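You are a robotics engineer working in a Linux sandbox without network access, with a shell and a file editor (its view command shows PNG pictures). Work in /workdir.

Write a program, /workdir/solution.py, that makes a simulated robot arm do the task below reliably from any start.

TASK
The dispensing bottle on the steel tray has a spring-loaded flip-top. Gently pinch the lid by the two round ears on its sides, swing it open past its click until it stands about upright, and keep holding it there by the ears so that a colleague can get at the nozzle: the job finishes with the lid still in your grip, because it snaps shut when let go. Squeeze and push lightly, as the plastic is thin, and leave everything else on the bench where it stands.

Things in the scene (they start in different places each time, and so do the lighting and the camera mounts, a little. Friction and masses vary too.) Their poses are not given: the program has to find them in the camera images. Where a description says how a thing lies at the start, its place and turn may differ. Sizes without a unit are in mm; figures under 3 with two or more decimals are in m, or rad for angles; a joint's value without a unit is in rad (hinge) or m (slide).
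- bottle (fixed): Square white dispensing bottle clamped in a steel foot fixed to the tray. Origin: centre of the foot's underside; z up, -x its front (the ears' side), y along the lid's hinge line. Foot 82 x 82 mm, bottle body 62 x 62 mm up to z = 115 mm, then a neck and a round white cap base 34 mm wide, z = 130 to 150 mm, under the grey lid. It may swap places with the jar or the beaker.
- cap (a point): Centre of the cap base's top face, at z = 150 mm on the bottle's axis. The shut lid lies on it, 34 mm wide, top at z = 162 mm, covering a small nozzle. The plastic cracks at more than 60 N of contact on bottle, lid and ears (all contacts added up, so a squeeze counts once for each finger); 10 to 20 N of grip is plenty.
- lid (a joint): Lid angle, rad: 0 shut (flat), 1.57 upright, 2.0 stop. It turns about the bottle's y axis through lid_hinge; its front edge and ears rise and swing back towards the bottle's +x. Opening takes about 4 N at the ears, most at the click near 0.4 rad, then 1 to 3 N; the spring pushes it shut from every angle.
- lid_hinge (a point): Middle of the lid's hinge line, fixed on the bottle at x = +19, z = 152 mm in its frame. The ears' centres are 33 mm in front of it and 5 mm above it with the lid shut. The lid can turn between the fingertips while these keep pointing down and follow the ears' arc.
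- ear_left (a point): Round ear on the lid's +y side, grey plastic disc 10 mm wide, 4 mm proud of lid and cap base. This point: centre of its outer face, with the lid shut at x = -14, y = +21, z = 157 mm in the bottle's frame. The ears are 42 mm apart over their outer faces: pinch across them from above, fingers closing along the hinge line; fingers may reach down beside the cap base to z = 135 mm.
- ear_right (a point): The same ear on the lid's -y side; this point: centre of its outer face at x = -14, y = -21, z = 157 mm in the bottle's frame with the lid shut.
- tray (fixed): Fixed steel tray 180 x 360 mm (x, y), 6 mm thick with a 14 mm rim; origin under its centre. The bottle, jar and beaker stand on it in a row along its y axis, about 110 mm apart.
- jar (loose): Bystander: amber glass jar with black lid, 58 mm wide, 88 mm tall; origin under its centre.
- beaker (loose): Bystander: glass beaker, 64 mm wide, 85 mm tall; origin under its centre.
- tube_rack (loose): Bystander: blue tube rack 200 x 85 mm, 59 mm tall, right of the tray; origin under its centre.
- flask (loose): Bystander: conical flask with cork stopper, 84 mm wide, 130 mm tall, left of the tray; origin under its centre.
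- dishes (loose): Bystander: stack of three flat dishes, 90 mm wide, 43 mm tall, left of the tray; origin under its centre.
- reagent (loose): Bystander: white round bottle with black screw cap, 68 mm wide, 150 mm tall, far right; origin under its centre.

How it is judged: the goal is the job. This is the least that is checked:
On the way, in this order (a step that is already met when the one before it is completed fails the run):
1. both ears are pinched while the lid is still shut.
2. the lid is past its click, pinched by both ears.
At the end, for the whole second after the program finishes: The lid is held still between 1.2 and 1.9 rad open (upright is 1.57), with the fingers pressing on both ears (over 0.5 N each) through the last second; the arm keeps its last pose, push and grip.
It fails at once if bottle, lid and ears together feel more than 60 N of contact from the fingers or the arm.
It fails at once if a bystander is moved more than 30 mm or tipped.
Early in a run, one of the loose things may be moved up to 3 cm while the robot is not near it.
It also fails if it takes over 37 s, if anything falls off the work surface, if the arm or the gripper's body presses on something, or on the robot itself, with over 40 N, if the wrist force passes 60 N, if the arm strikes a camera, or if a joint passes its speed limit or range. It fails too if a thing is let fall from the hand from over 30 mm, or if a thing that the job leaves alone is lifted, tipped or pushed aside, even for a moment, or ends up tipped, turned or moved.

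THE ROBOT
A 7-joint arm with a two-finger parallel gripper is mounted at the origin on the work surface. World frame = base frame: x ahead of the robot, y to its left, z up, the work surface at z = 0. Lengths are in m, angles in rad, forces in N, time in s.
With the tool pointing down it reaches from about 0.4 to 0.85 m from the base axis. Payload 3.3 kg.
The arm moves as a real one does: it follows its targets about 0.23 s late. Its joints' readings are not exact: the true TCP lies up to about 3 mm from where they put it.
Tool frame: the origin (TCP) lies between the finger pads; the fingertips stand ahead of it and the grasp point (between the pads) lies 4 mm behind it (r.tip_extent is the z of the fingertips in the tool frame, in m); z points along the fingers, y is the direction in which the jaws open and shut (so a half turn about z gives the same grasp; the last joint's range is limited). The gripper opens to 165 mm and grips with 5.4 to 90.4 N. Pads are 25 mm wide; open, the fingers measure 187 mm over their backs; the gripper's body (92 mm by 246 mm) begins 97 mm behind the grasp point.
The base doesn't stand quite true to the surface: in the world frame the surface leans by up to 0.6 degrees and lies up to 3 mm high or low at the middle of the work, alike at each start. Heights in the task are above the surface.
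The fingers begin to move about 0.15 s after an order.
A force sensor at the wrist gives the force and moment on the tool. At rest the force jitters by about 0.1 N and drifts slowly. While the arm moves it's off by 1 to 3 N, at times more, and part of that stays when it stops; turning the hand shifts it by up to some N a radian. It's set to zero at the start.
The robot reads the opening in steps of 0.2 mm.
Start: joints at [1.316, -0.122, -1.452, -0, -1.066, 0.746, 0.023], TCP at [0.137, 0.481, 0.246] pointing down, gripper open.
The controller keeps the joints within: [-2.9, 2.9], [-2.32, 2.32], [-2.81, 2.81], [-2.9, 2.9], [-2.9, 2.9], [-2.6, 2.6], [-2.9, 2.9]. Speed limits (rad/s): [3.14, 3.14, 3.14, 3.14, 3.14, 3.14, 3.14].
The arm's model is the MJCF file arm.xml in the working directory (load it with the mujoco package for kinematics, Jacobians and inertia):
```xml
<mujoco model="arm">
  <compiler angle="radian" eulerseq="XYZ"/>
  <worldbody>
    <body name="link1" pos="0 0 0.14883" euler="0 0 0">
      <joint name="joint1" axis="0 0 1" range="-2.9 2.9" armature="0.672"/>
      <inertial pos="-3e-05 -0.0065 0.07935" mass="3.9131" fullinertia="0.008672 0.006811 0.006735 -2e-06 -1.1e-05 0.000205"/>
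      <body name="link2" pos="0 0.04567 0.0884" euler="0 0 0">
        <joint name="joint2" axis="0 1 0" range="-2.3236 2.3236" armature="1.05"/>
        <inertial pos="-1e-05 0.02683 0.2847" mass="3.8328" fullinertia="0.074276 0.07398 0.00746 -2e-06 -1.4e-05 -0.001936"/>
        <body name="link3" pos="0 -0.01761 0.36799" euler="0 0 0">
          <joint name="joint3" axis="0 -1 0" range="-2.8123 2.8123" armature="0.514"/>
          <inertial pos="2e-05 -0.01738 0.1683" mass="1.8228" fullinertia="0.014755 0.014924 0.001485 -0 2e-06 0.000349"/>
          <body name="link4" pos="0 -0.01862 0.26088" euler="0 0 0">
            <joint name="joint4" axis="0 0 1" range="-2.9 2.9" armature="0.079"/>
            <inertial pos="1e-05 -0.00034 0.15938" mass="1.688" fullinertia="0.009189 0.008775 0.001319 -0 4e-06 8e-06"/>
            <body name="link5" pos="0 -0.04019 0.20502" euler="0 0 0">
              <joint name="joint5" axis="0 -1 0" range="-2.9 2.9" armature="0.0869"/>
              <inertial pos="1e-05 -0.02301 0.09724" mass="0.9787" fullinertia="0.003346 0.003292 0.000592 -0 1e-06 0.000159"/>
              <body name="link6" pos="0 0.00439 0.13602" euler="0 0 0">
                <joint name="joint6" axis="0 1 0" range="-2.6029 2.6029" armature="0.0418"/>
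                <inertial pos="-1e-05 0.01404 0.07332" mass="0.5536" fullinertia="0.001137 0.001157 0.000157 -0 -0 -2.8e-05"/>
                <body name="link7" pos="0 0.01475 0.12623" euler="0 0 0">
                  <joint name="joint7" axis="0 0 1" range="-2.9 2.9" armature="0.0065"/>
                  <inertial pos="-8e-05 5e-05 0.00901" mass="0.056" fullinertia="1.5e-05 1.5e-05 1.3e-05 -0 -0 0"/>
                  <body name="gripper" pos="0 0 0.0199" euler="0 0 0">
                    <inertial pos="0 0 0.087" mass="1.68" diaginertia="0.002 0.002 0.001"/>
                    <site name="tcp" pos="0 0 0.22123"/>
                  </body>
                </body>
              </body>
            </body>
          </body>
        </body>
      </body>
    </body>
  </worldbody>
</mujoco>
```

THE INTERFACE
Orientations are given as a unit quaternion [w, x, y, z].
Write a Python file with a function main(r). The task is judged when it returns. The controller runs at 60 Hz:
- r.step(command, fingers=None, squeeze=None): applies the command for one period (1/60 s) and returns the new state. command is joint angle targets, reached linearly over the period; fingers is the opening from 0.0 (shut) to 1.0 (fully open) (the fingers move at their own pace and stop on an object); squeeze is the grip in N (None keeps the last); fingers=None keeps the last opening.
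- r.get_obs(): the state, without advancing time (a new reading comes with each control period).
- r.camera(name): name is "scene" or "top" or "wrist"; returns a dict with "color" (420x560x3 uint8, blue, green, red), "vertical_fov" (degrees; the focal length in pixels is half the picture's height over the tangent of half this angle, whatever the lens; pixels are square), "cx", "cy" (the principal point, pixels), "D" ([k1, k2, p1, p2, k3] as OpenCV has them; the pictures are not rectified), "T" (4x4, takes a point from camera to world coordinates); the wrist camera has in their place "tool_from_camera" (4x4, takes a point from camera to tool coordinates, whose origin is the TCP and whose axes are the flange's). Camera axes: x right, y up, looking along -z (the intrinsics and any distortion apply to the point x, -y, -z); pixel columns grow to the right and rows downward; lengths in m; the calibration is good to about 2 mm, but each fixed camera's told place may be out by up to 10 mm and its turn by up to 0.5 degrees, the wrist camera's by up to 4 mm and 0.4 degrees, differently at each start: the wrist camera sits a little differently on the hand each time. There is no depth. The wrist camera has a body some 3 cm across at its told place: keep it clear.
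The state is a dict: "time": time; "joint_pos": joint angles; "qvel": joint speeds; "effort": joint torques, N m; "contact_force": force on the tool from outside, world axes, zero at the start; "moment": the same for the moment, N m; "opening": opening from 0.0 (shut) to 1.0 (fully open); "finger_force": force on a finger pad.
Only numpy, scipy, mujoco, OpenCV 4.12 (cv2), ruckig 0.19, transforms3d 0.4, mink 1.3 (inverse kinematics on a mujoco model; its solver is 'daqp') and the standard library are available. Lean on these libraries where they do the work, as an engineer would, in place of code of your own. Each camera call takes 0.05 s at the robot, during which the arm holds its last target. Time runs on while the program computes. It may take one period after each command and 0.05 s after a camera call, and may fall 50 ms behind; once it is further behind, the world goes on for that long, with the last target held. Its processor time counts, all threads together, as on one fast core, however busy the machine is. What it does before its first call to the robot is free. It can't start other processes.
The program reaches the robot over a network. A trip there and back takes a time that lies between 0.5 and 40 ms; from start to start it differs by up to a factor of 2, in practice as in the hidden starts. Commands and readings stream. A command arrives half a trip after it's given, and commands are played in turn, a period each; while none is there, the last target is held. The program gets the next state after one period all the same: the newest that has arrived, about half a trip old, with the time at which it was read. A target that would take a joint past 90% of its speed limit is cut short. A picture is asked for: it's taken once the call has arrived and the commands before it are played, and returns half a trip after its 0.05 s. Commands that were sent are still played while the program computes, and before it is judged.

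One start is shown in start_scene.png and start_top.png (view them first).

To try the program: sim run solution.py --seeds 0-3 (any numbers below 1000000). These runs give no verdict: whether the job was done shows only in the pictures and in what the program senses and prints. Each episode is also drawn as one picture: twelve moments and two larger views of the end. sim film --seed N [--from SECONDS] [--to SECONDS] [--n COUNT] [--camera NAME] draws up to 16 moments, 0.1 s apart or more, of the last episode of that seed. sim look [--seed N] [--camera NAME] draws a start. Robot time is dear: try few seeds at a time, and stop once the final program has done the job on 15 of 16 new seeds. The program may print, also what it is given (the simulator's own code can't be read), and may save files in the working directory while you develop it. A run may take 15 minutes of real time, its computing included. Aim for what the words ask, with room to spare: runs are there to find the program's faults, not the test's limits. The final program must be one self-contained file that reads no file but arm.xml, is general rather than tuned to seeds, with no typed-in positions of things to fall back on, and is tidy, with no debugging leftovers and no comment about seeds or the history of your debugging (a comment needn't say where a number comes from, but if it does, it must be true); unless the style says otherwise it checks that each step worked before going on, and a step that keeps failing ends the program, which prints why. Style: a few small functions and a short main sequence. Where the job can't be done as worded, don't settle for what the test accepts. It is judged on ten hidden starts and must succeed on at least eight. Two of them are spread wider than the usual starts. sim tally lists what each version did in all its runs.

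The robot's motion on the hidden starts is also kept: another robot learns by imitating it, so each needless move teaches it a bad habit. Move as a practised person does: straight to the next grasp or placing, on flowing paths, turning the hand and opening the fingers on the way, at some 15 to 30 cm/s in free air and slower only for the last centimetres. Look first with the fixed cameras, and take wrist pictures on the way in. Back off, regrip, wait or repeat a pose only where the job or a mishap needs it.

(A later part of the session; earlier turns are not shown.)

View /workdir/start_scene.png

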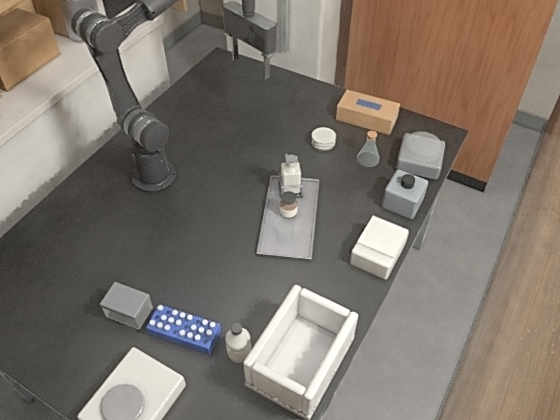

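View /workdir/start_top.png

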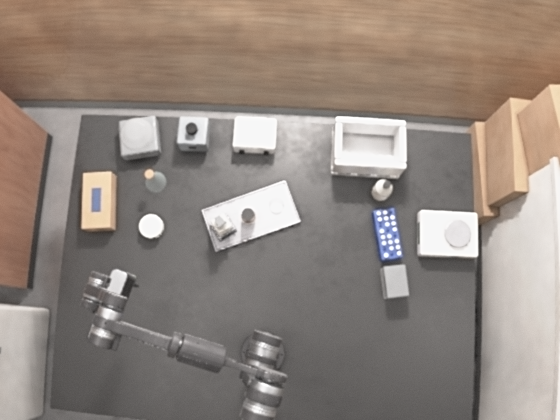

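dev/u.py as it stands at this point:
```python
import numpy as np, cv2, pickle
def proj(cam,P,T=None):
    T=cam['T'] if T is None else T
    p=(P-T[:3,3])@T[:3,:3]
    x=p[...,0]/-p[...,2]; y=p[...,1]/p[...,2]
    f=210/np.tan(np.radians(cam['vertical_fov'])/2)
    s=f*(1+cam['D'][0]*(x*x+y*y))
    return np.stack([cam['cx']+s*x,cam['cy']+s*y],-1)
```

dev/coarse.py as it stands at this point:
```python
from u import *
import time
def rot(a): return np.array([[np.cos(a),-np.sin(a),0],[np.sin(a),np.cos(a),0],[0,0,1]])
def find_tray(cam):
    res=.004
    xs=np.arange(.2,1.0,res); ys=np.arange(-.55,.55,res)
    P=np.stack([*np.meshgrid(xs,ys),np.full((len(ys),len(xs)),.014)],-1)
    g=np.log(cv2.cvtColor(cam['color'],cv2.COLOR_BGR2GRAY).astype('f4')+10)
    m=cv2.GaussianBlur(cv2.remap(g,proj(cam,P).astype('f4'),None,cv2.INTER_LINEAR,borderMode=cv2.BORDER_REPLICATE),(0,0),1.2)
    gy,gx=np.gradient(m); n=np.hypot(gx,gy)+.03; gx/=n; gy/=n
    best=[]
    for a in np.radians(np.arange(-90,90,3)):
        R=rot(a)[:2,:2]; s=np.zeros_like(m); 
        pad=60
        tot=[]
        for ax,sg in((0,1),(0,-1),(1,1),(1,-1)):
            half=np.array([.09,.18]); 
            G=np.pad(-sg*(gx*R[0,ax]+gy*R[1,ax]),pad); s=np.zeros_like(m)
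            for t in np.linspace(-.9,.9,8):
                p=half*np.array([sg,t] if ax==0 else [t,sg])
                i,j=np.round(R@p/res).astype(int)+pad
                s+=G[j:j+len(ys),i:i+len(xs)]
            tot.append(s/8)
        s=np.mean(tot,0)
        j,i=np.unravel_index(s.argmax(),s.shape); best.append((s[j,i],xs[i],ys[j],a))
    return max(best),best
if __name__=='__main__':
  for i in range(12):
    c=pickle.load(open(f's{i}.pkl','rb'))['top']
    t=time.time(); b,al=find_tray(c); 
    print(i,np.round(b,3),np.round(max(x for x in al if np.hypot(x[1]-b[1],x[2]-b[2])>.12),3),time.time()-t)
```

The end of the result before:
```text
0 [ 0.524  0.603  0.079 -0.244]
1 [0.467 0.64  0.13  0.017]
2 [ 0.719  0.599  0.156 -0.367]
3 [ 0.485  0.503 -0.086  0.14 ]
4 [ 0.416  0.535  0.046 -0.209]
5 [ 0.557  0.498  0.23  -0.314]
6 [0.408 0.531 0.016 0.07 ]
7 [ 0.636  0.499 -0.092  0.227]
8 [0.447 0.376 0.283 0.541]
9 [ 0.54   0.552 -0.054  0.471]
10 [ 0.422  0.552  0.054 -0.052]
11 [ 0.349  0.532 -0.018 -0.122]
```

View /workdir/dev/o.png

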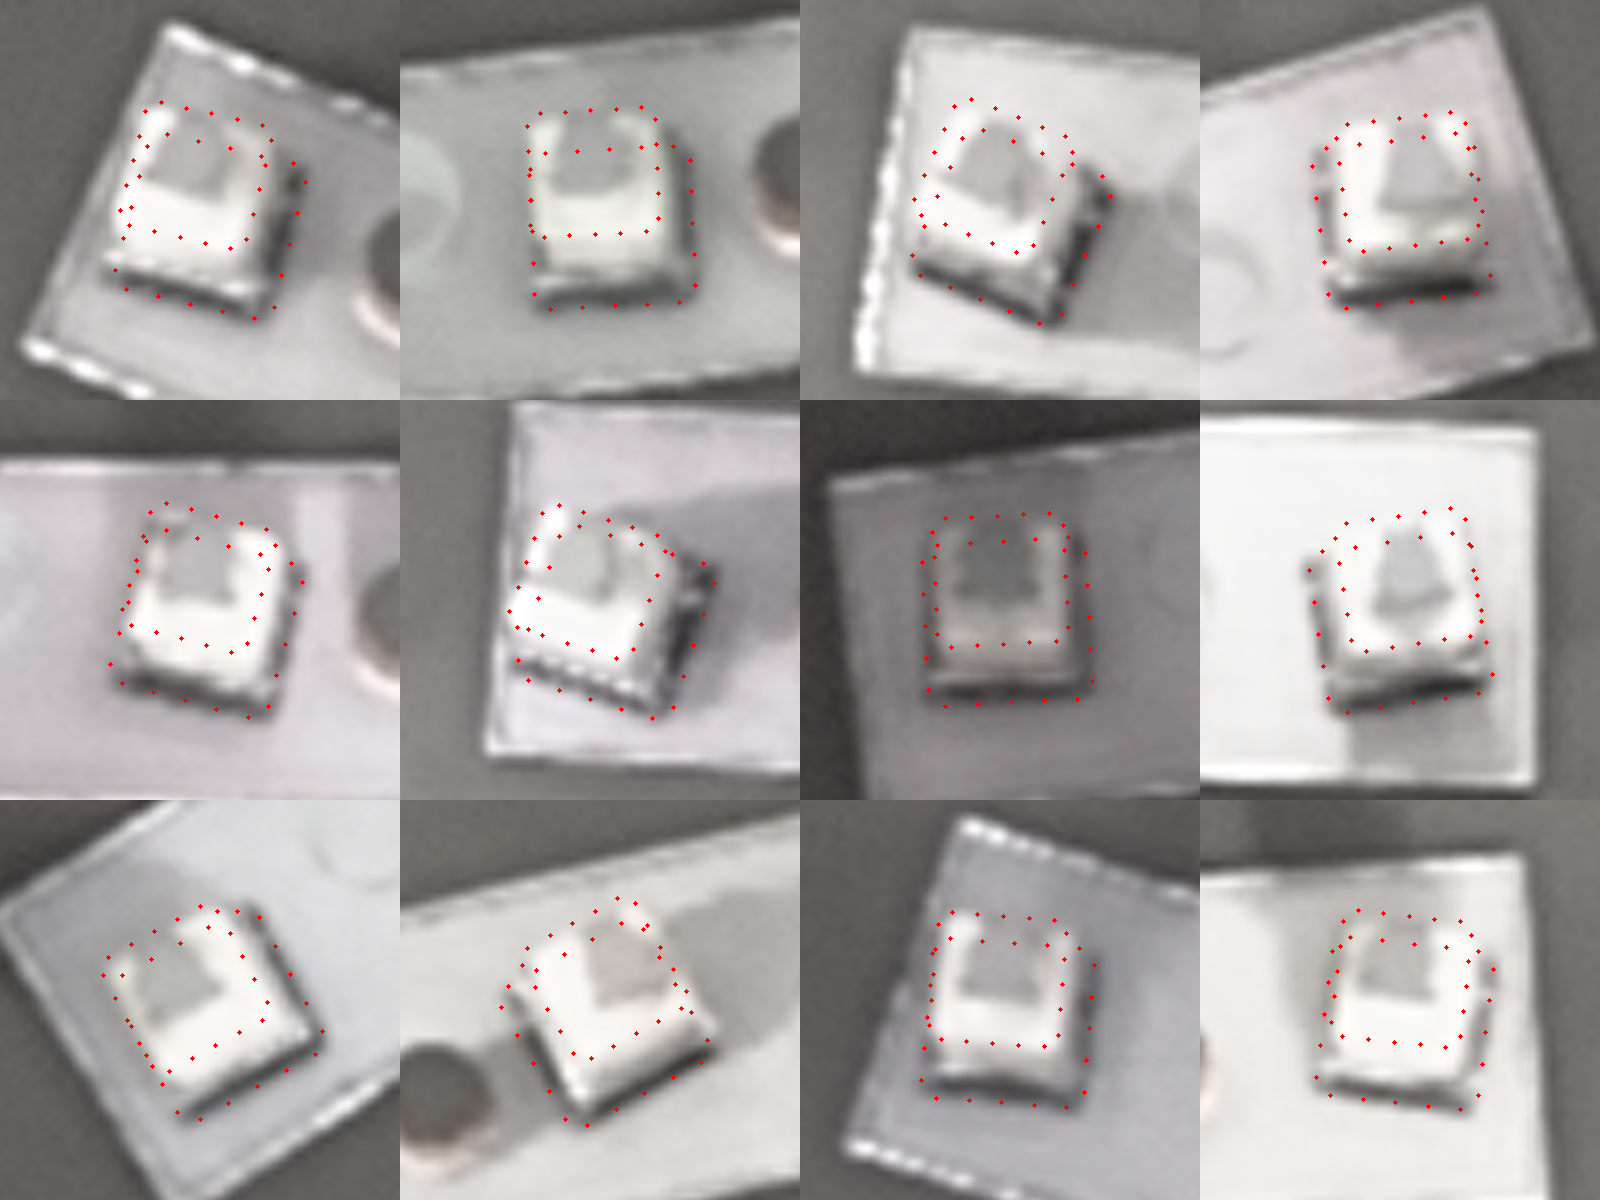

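```bash
cd /workdir; cat > dev/look.py <<'E'
import sys; sys.path.insert(0,'dev')
E
(sed -n '1,$p' dev/u.py; sed -n '2,/^if __name/p' dev/coarse.py | grep -v '^if __name'; sed -n '2,/^if __name/p' dev/coarse2.py| grep -v '^if __name'; cat <<'E'
import mujoco, mink
M=mujoco.MjModel.from_xml_path('arm.xml')
def hand(yaw): return rot(yaw)@np.diag([-1.,1,-1])
def main(r):
    top=r.camera('top'); tr=find_tray(top)[0][1:]; b=find_bottle(top,tr)[1:]
    o=r.get_obs(); cfg=mink.Configuration(M); cfg.update(o['joint_pos'])
    task=mink.FrameTask('tcp','site',1.,1.); T=cfg.get_transform_frame_to_world('tcp','site').as_matrix()
    cur=np.r_[T[:3,3],np.arctan2(-T[1,0],-T[0,0])]
    log=[];pics=[]
    def step(p,f):
        task.set_target(mink.SE3.from_rotation_and_translation(mink.SO3.from_matrix(hand(p[3])),p[:3]))
        for _ in range(2): cfg.integrate_inplace(mink.solve_ik(cfg,[task],1.,'daqp',1e-5),1.)
        o=r.step(cfg.q,f); log.append((cfg.q.copy(),o))
    def pic():
        o0=r.get_obs(); c=r.camera('wrist'); pics.append((c,o0,r.get_obs(),len(log)))
    def go(g,T,f,at=()):
        nonlocal cur
        n=int(T*60)
        for k in range(1,n+1):
            s=k/n; s=s**3*(10-15*s+6*s*s); step(cur+(g-cur)*s,f)
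            if k in at: pic()
        cur=g
    def at(x,y,z): return np.r_[rot(b[2])@[x,y,z]+[b[0],b[1],0],b[2]]
    pic()
    go(at(-.11,.04,.25),2.4,.45,(90,110,130)); go(cur,.8,.45); pic()
    go(at(-.085,0,.205),.8,.45,(30,)); go(cur,.8,.45); pic()
    key=int(abs(top['T'][0,3])*1e6); print(key,b,log[-1][0])
    pickle.dump(dict(b=b,log=log,pics=pics),open('dev/l_%d.pkl'%key,'wb'))
E
) > dev/look.py; sim run dev/look.py --seeds 5-8
```

```text
seed 5: ran (7.02 s, 0.23 s of it while the program computed)
  peaks (forces smoothed over 0.04 s; joint_speed as a share of its limit): {'wrist_N': 2.63, 'joint_speed': 0.23}
  printed:
    126641 (np.float64(0.4984647319227909), np.float64(0.22987815189967226), np.float64(-0.3141592653589793)) [ 5.73868068e-01 -1.49700518e-01 -1.55387095e+00 -1.56070135e-14
     -1.06036410e+00  6.77058118e-01  8.88027333e-01]
seed 6: ran (7.04 s, 0.19 s of it while the program computed)
  peaks (forces smoothed over 0.04 s; joint_speed as a share of its limit): {'wrist_N': 3.84, 'joint_speed': 0.32}
  printed:
    152012 (np.float64(0.5309575029500627), np.float64(0.015839251995986264), np.float64(0.06981317007977318)) [ 4.82260840e-02 -2.59101337e-01 -1.64127198e+00 -1.56559911e-10
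     -1.10522920e+00  6.54192808e-01 -2.15870861e-02]
seed 7: ran (6.93 s, 0.2 s of it while the program computed)
  peaks (forces smoothed over 0.04 s; joint_speed as a share of its limit): {'wrist_N': 4.15, 'joint_speed': 0.44}
  printed:
    110430 (np.float64(0.4989813741293955), np.float64(-0.0924194624806933), np.float64(0.22689280275926282)) [-2.34917866e-01 -2.98199708e-01 -1.67052055e+00 -1.06875081e-10
     -1.12170515e+00  6.47566661e-01 -4.61810669e-01]
seed 8: ran (7.0 s, 0.21 s of it while the program computed)
  peaks (forces smoothed over 0.04 s; joint_speed as a share of its limit): {'wrist_N': 2.46, 'joint_speed': 0.13}
  printed:
    148507 (np.float64(0.3756200058142886), np.float64(0.2829081976172779), np.float64(0.5410520681182421)) [ 6.98607011e-01 -4.13683751e-01 -1.75066892e+00 -4.06900708e-14
     -1.17278245e+00  6.31825038e-01  1.57554943e-01]
seed 5 drawn, picture: /workdir/pics/film_18_5.png
seed 6 drawn, picture: /workdir/pics/film_18_6.png
seed 7 drawn, picture: /workdir/pics/film_18_7.png
seed 8 drawn, picture: /workdir/pics/film_18_8.png
4 run
```

```bash
cd /workdir/dev; mv l_126641.pkl l5.pkl; mv l_152012.pkl l6.pkl; mv l_110430.pkl l7.pkl; mv l_148507.pkl l8.pkl; cat > v2.py <<'E'
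from u import *
rows=[];z=[]
for i in range(5,9):
    d=pickle.load(open(f'l{i}.pkl','rb'))
    rows.append(np.hstack([d['pics'][k][0]['color'] for k in (0,2,4)]))
    z.append(cv2.resize(d['pics'][-1][0]['color'][50:220,180:380],None,fx=4,fy=4,interpolation=cv2.INTER_CUBIC))
    print([(round(p[1]['time'],3),round(p[2]['time'],3),round(d['log'][min(p[3],len(d['log'])-1)][1]['time'],3),round(d['log'][min(p[3]+1,len(d['log'])-1)][1]['time'],3)) for p in d['pics']])
    print(d['log'][-1][0]-d['log'][-1][1]['joint_pos'])
cv2.imwrite('o.png',np.vstack(rows)); cv2.imwrite('o2.png',np.vstack([np.hstack(z[:2]),np.hstack(z[2:])]))
E
python v2.py
```

View /workdir/dev/o.png

View /workdir/dev/o2.png

```text
[(0.3, 0.392, 0.408, 0.425), (1.892, 1.975, 1.992, 2.008), (2.308, 2.392, 2.408, 2.425), (2.725, 2.817, 2.833, 2.85), (3.85, 3.933, 3.95, 3.967), (4.433, 4.517, 4.533, 4.55), (5.617, 5.708, 5.617, 5.617)]
[-1.62692903e-03  6.49388365e-06 -7.78715296e-05 -3.75267470e-05
 -4.07758363e-05 -7.69922422e-05 -4.36700622e-05]
[(0.267, 0.35, 0.367, 0.383), (1.85, 1.95, 1.967, 1.983), (2.283, 2.375, 2.392, 2.408), (2.708, 2.8, 2.817, 2.833), (3.833, 3.933, 3.95, 3.967), (4.433, 4.525, 4.542, 4.558), (5.625, 5.725, 5.625, 5.625)]
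[-1.96315502e-03  8.91659748e-05 -4.61022968e-05 -5.14540894e-05
  2.96954634e-05  5.60492087e-05  1.71356654e-03]
[(0.267, 0.35, 0.367, 0.383), (1.85, 1.933, 1.95, 1.967), (2.267, 2.342, 2.358, 2.375), (2.675, 2.758, 2.775, 2.792), (3.792, 3.875, 3.892, 3.908), (4.375, 4.45, 4.467, 4.483), (5.55, 5.625, 5.55, 5.55)]
[-6.82507171e-04  1.16305375e-04 -3.80083929e-05 -1.25890936e-04
  3.65623986e-05 -2.09072594e-03  8.09896134e-04]
[(0.275, 0.367, 0.383, 0.4), (1.867, 1.95, 1.967, 1.983), (2.283, 2.367, 2.383, 2.4), (2.7, 2.792, 2.808, 2.825), (3.825, 3.908, 3.925, 3.942), (4.408, 4.5, 4.517, 4.533), (5.6, 5.683, 5.6, 5.6)]
[-2.03635451e-04  6.04570800e-05 -5.52813789e-05  7.43709788e-05
  8.18782293e-06  2.75647157e-05 -5.48166099e-05]
```

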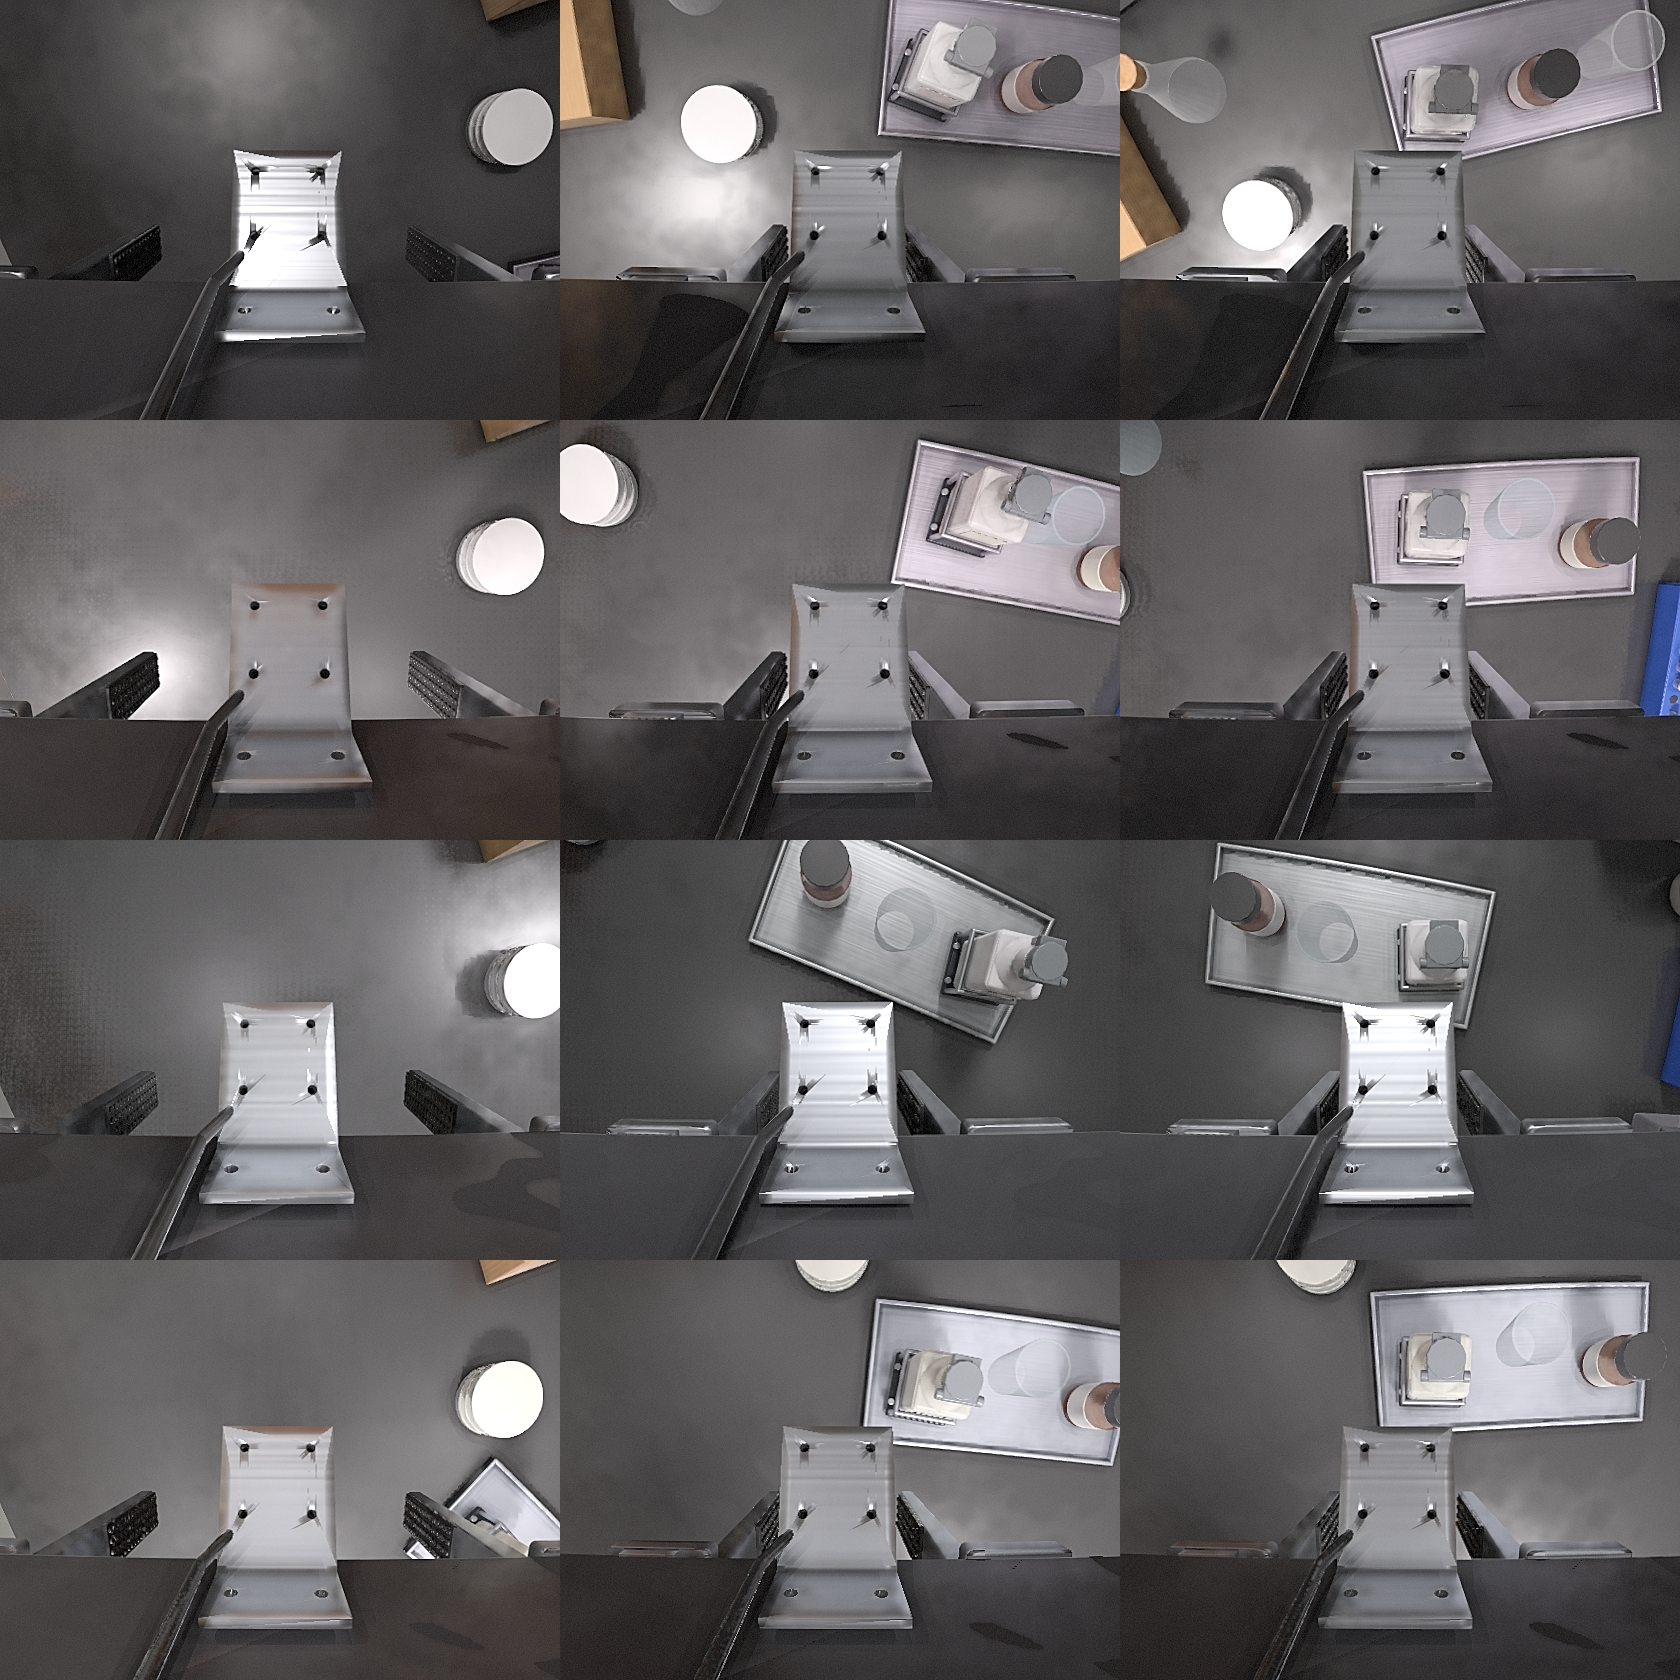

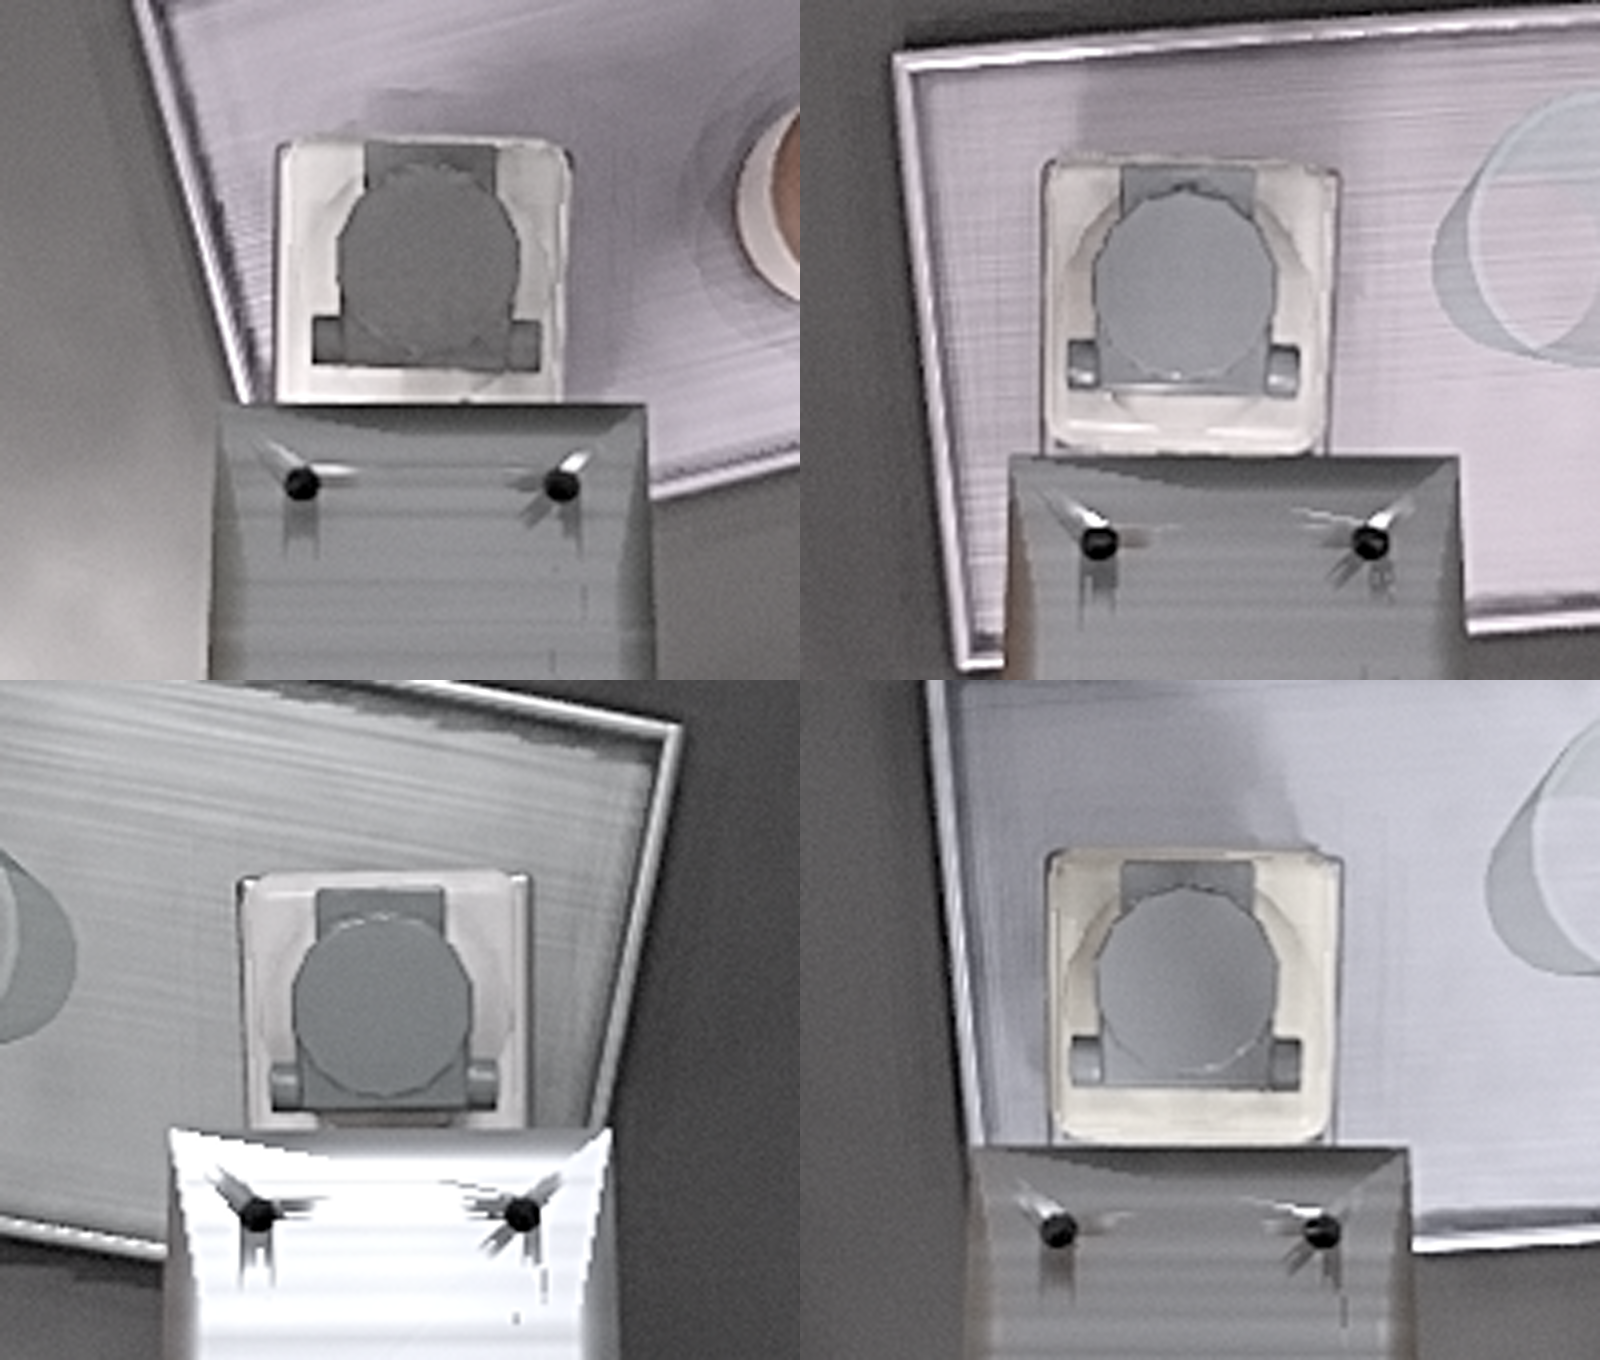

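```bash
cd /workdir; for s in $(seq 100 139); do p=$(sim look --seed $s --camera wrist | sed 's/picture: //'); mv $p dev/w$s.png; done; cd dev; cat > scr.py <<'E'
from u import *
import glob
from scipy import ndimage as ni
out=[];crops=[]
for f in sorted(glob.glob('w1*.png')):
    g=cv2.cvtColor(cv2.imread(f),cv2.COLOR_BGR2GRAY).astype('f4'); L=np.log(g+10)
    d=cv2.GaussianBlur(L,(0,0),5)-cv2.GaussianBlur(L,(0,0),2.2)
    base=np.array([[249,186],[318,186],[248,252],[319,252]])
    best=max((sum(cv2.dilate(d[v+b-3:v+b+4,u+a-3:u+a+4],np.ones((7,7)))[3,3] for u,v in base),a,b) for a in range(-22,23,2) for b in range(-22,23,2))
    P=[]
    for u,v in base+best[1:]:
        w=d[v-5:v+6,u-5:u+6]; w=np.maximum(w-.6*w.max(),0); c=ni.center_of_mass(w); P.append([u-5+c[1],v-5+c[0]])
    out.append(P); crops.append(cv2.imread(f)[205:305,100:460])
out=np.array(out); np.save('scr.npy',out); print(out.mean(0),out.std(0),out.min(0),out.max(0))
print(np.round(np.c_[out.mean(1),out[:,1]-out[:,0],out[:,3]-out[:,2],out[:,2]-out[:,0],out[:,3]-out[:,1]],1))
cv2.imwrite('o.png',cv2.resize(np.vstack([np.hstack(crops[k*2:k*2+2]) for k in range(5)]),None,fx=2.5,fy=2.5))
E
python scr.py
cat > rect.py <<'E'
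from u import *
import mujoco
from coarse import rot
M=mujoco.MjModel.from_xml_path('../arm.xml');D=mujoco.MjData(M)
def fk(q):
    D.qpos[:]=q; mujoco.mj_kinematics(M,D); T=np.eye(4); T[:3,3]=D.site_xpos[0]; T[:3,:3]=D.site_xmat[0].reshape(3,3); return T
if __name__=='__main__':
  ims=[]
  for i in range(5,9):
    d=pickle.load(open(f'l{i}.pkl','rb')); c,o0,o1,_=d['pics'][-1]; T=fk(o1['joint_pos'])@c['tool_from_camera']; b=d['b']
    s=np.arange(.04,-.04,-.0001); Y,X=np.meshgrid(s,s)
    P=np.stack([X,Y,0*X],-1)@rot(b[2]).T+[b[0],b[1],.165]
    im=cv2.remap(c['color'],proj(c,P,T).astype('f4'),None,cv2.INTER_CUBIC)
    im[::50,::5]=(0,0,255); im[::5,::50]=(0,0,255); ims.append(im)
  cv2.imwrite('o2.png',np.vstack([np.hstack(ims[:2]),np.hstack(ims[2:])]))
E
python rect.py
```

View /workdir/dev/o2.png

View /workdir/dev/o.png

```text
[[250.64680219 183.98572618]
 [315.25305589 183.94622651]
 [249.31138831 248.83566873]
 [316.6999012  248.8119882 ]] [[6.90622761 7.65611866]
 [7.27836953 7.65830518]
 [7.31964933 8.03979268]
 [7.6641171  7.9509102 ]] [[233.27311006 170.05392456]
 [298.09702258 170.24346157]
 [231.22043143 235.26183903]
 [299.15575829 235.18883986]] [[264.9677073  199.75542808]
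 [329.99161829 199.98584908]
 [264.0571356  265.74018077]
 [332.22268263 266.18448472]]
[[ 2.810e+02  2.273e+02  6.480e+01  4.000e-01  6.740e+01  5.000e-01
  -1.400e+00  6.540e+01  1.100e+00  6.550e+01]
 [ 2.828e+02  2.247e+02  6.540e+01 -1.000e-01  6.770e+01  0.000e+00
  -9.000e-01  6.620e+01  1.500e+00  6.630e+01]
 [ 2.795e+02  2.071e+02  6.280e+01 -4.000e-01  6.570e+01  4.000e-01
  -1.700e+00  6.190e+01  1.300e+00  6.270e+01]
 [ 2.901e+02  2.222e+02  6.420e+01  2.000e-01  6.740e+01  3.000e-01
  -1.100e+00  6.450e+01  2.100e+00  6.460e+01]
 [ 2.774e+02  2.258e+02  6.540e+01  1.000e-01  6.840e+01  2.000e-01
  -1.700e+00  6.600e+01  1.300e+00  6.600e+01]
 [ 2.965e+02  2.147e+02  6.520e+01 -4.000e-01  6.800e+01 -8.000e-01
  -1.000e-01  6.580e+01  2.700e+00  6.530e+01]
 [ 2.856e+02  2.198e+02  6.720e+01 -6.000e-01  7.320e+01 -3.400e+00
  -4.200e+00  7.010e+01  1.800e+00  6.740e+01]
 [ 2.869e+02  2.160e+02  6.380e+01 -1.000e-01  6.670e+01 -0.000e+00
  -1.000e+00  6.440e+01  1.800e+00  6.440e+01]
 [ 2.818e+02  2.251e+02  6.290e+01  2.000e-01  6.540e+01  0.000e+00
  -1.400e+00  6.360e+01  1.200e+00  6.340e+01]
 [ 2.978e+02  2.142e+02  6.500e+01  1.000e-01  6.820e+01  1.000e-01
  -9.000e-01  6.580e+01  2.200e+00  6.580e+01]
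 [ 2.830e+02  2.291e+02  6.590e+01  1.000e-01  6.830e+01 -2.000e-01
  -1.200e+00  6.670e+01  1.200e+00  6.640e+01]
 [ 2.850e+02  2.227e+02  6.520e+01 -3.000e-01  6.850e+01  1.000e-01
  -1.200e+00  6.580e+01  2.100e+00  6.630e+01]
 [ 2.914e+02  2.157e+02  6.580e+01 -4.000e-01  6.820e+01 -5.000e-01
  -5.000e-01  6.560e+01  1.900e+00  6.550e+01]
 [ 2.825e+02  2.030e+02  6.570e+01  2.000e-01  6.940e+01  2.000e-01
  -2.200e+00  6.570e+01  1.500e+00  6.570e+01]
 [ 2.833e+02  2.198e+02  6.300e+01 -1.000e-01  6.490e+01  0.000e+00
  -9.000e-01  6.340e+01  1.100e+00  6.350e+01]
 [ 2.828e+02  2.075e+02  6.260e+01 -1.000e-01  6.500e+01 -2.000e-01
  -1.300e+00  6.230e+01  1.200e+00  6.230e+01]
 [ 2.744e+02  2.044e+02  6.500e+01 -1.000e-01  6.700e+01  6.000e-01
  -1.600e+00  6.480e+01  3.000e-01  6.550e+01]
 [ 2.830e+02  2.076e+02  6.240e+01 -2.000e-01  6.460e+01  1.000e-01
  -1.100e+00  6.240e+01  1.100e+00  6.270e+01]
 [ 2.772e+02  2.125e+02  6.360e+01  1.100e+00  6.580e+01  4.000e-01
  -1.700e+00  6.440e+01  5.000e-01  6.370e+01]
 [ 2.870e+02  2.329e+02  6.540e+01  2.000e-01  6.760e+01  4.000e-01
  -8.000e-01  6.600e+01  1.400e+00  6.620e+01]
 [ 2.757e+02  2.139e+02  6.410e+01  4.000e-01  6.650e+01  4.000e-01
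  -1.700e+00  6.420e+01  7.000e-01  6.420e+01]
 [ 2.925e+02  2.089e+02  6.630e+01 -1.000e-01  6.940e+01 -5.000e-01
  -1.000e+00  6.670e+01  2.200e+00  6.630e+01]
 [ 2.868e+02  2.193e+02  6.300e+01  2.000e-01  6.550e+01 -2.000e-01
  -1.100e+00  6.330e+01  1.400e+00  6.290e+01]
 [ 2.803e+02  2.215e+02  6.560e+01 -4.000e-01  6.830e+01  2.000e-01
  -1.100e+00  6.610e+01  1.500e+00  6.660e+01]
 [ 2.829e+02  2.259e+02  6.350e+01  2.000e-01  6.530e+01  0.000e+00
  -7.000e-01  6.450e+01  1.100e+00  6.430e+01]
 [ 2.896e+02  2.157e+02  6.500e+01  1.000e-01  6.960e+01 -7.000e-01
  -1.900e+00  6.480e+01  2.700e+00  6.410e+01]
 [ 2.757e+02  2.207e+02  6.460e+01 -3.000e-01  6.770e+01 -4.000e-01
  -2.000e+00  6.500e+01  1.200e+00  6.480e+01]
 [ 2.795e+02  2.203e+02  6.310e+01 -4.000e-01  6.610e+01  1.000e-01
  -1.200e+00  6.370e+01  1.700e+00  6.420e+01]
 [ 2.941e+02  2.056e+02  6.600e+01 -0.000e+00  6.820e+01  4.000e-01
  -6.000e-01  6.500e+01  1.600e+00  6.550e+01]
 [ 2.766e+02  2.198e+02  6.370e+01  5.000e-01  6.730e+01 -1.000e-01
  -1.900e+00  6.440e+01  1.600e+00  6.380e+01]
 [ 2.956e+02  2.238e+02  6.440e+01 -8.000e-01  6.640e+01 -1.000e-01
   0.000e+00  6.320e+01  2.000e+00  6.400e+01]
 [ 2.765e+02  2.098e+02  6.460e+01 -3.000e-01  6.760e+01 -1.000e-01
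  -1.400e+00  6.450e+01  1.500e+00  6.470e+01]
 [ 2.906e+02  2.167e+02  6.600e+01 -1.000e-01  6.820e+01  1.000e+00
  -5.000e-01  6.520e+01  1.700e+00  6.620e+01]
 [ 2.833e+02  2.094e+02  6.730e+01 -1.000e+00  6.950e+01  1.000e-01
  -1.200e+00  6.570e+01  1.000e+00  6.680e+01]
 [ 2.721e+02  2.068e+02  6.430e+01  4.000e-01  6.730e+01  4.000e-01
  -2.100e+00  6.410e+01  9.000e-01  6.410e+01]
 [ 2.774e+02  2.161e+02  6.220e+01 -6.000e-01  6.420e+01 -2.000e-01
  -1.000e+00  6.150e+01  1.000e+00  6.190e+01]
 [ 2.706e+02  2.097e+02  6.380e+01  3.000e-01  6.700e+01  1.000e-01
  -2.100e+00  6.370e+01  1.100e+00  6.350e+01]
 [ 2.886e+02  2.028e+02  6.520e+01  0.000e+00  6.800e+01 -1.000e-01
  -1.300e+00  6.500e+01  1.500e+00  6.490e+01]
 [ 2.654e+02  2.107e+02  6.480e+01  8.000e-01  6.790e+01  6.000e-01
  -2.100e+00  6.640e+01  1.100e+00  6.620e+01]
 [ 2.763e+02  2.265e+02  6.520e+01 -2.000e-01  6.810e+01 -2.000e-01
  -1.800e+00  6.630e+01  1.100e+00  6.620e+01]]
```

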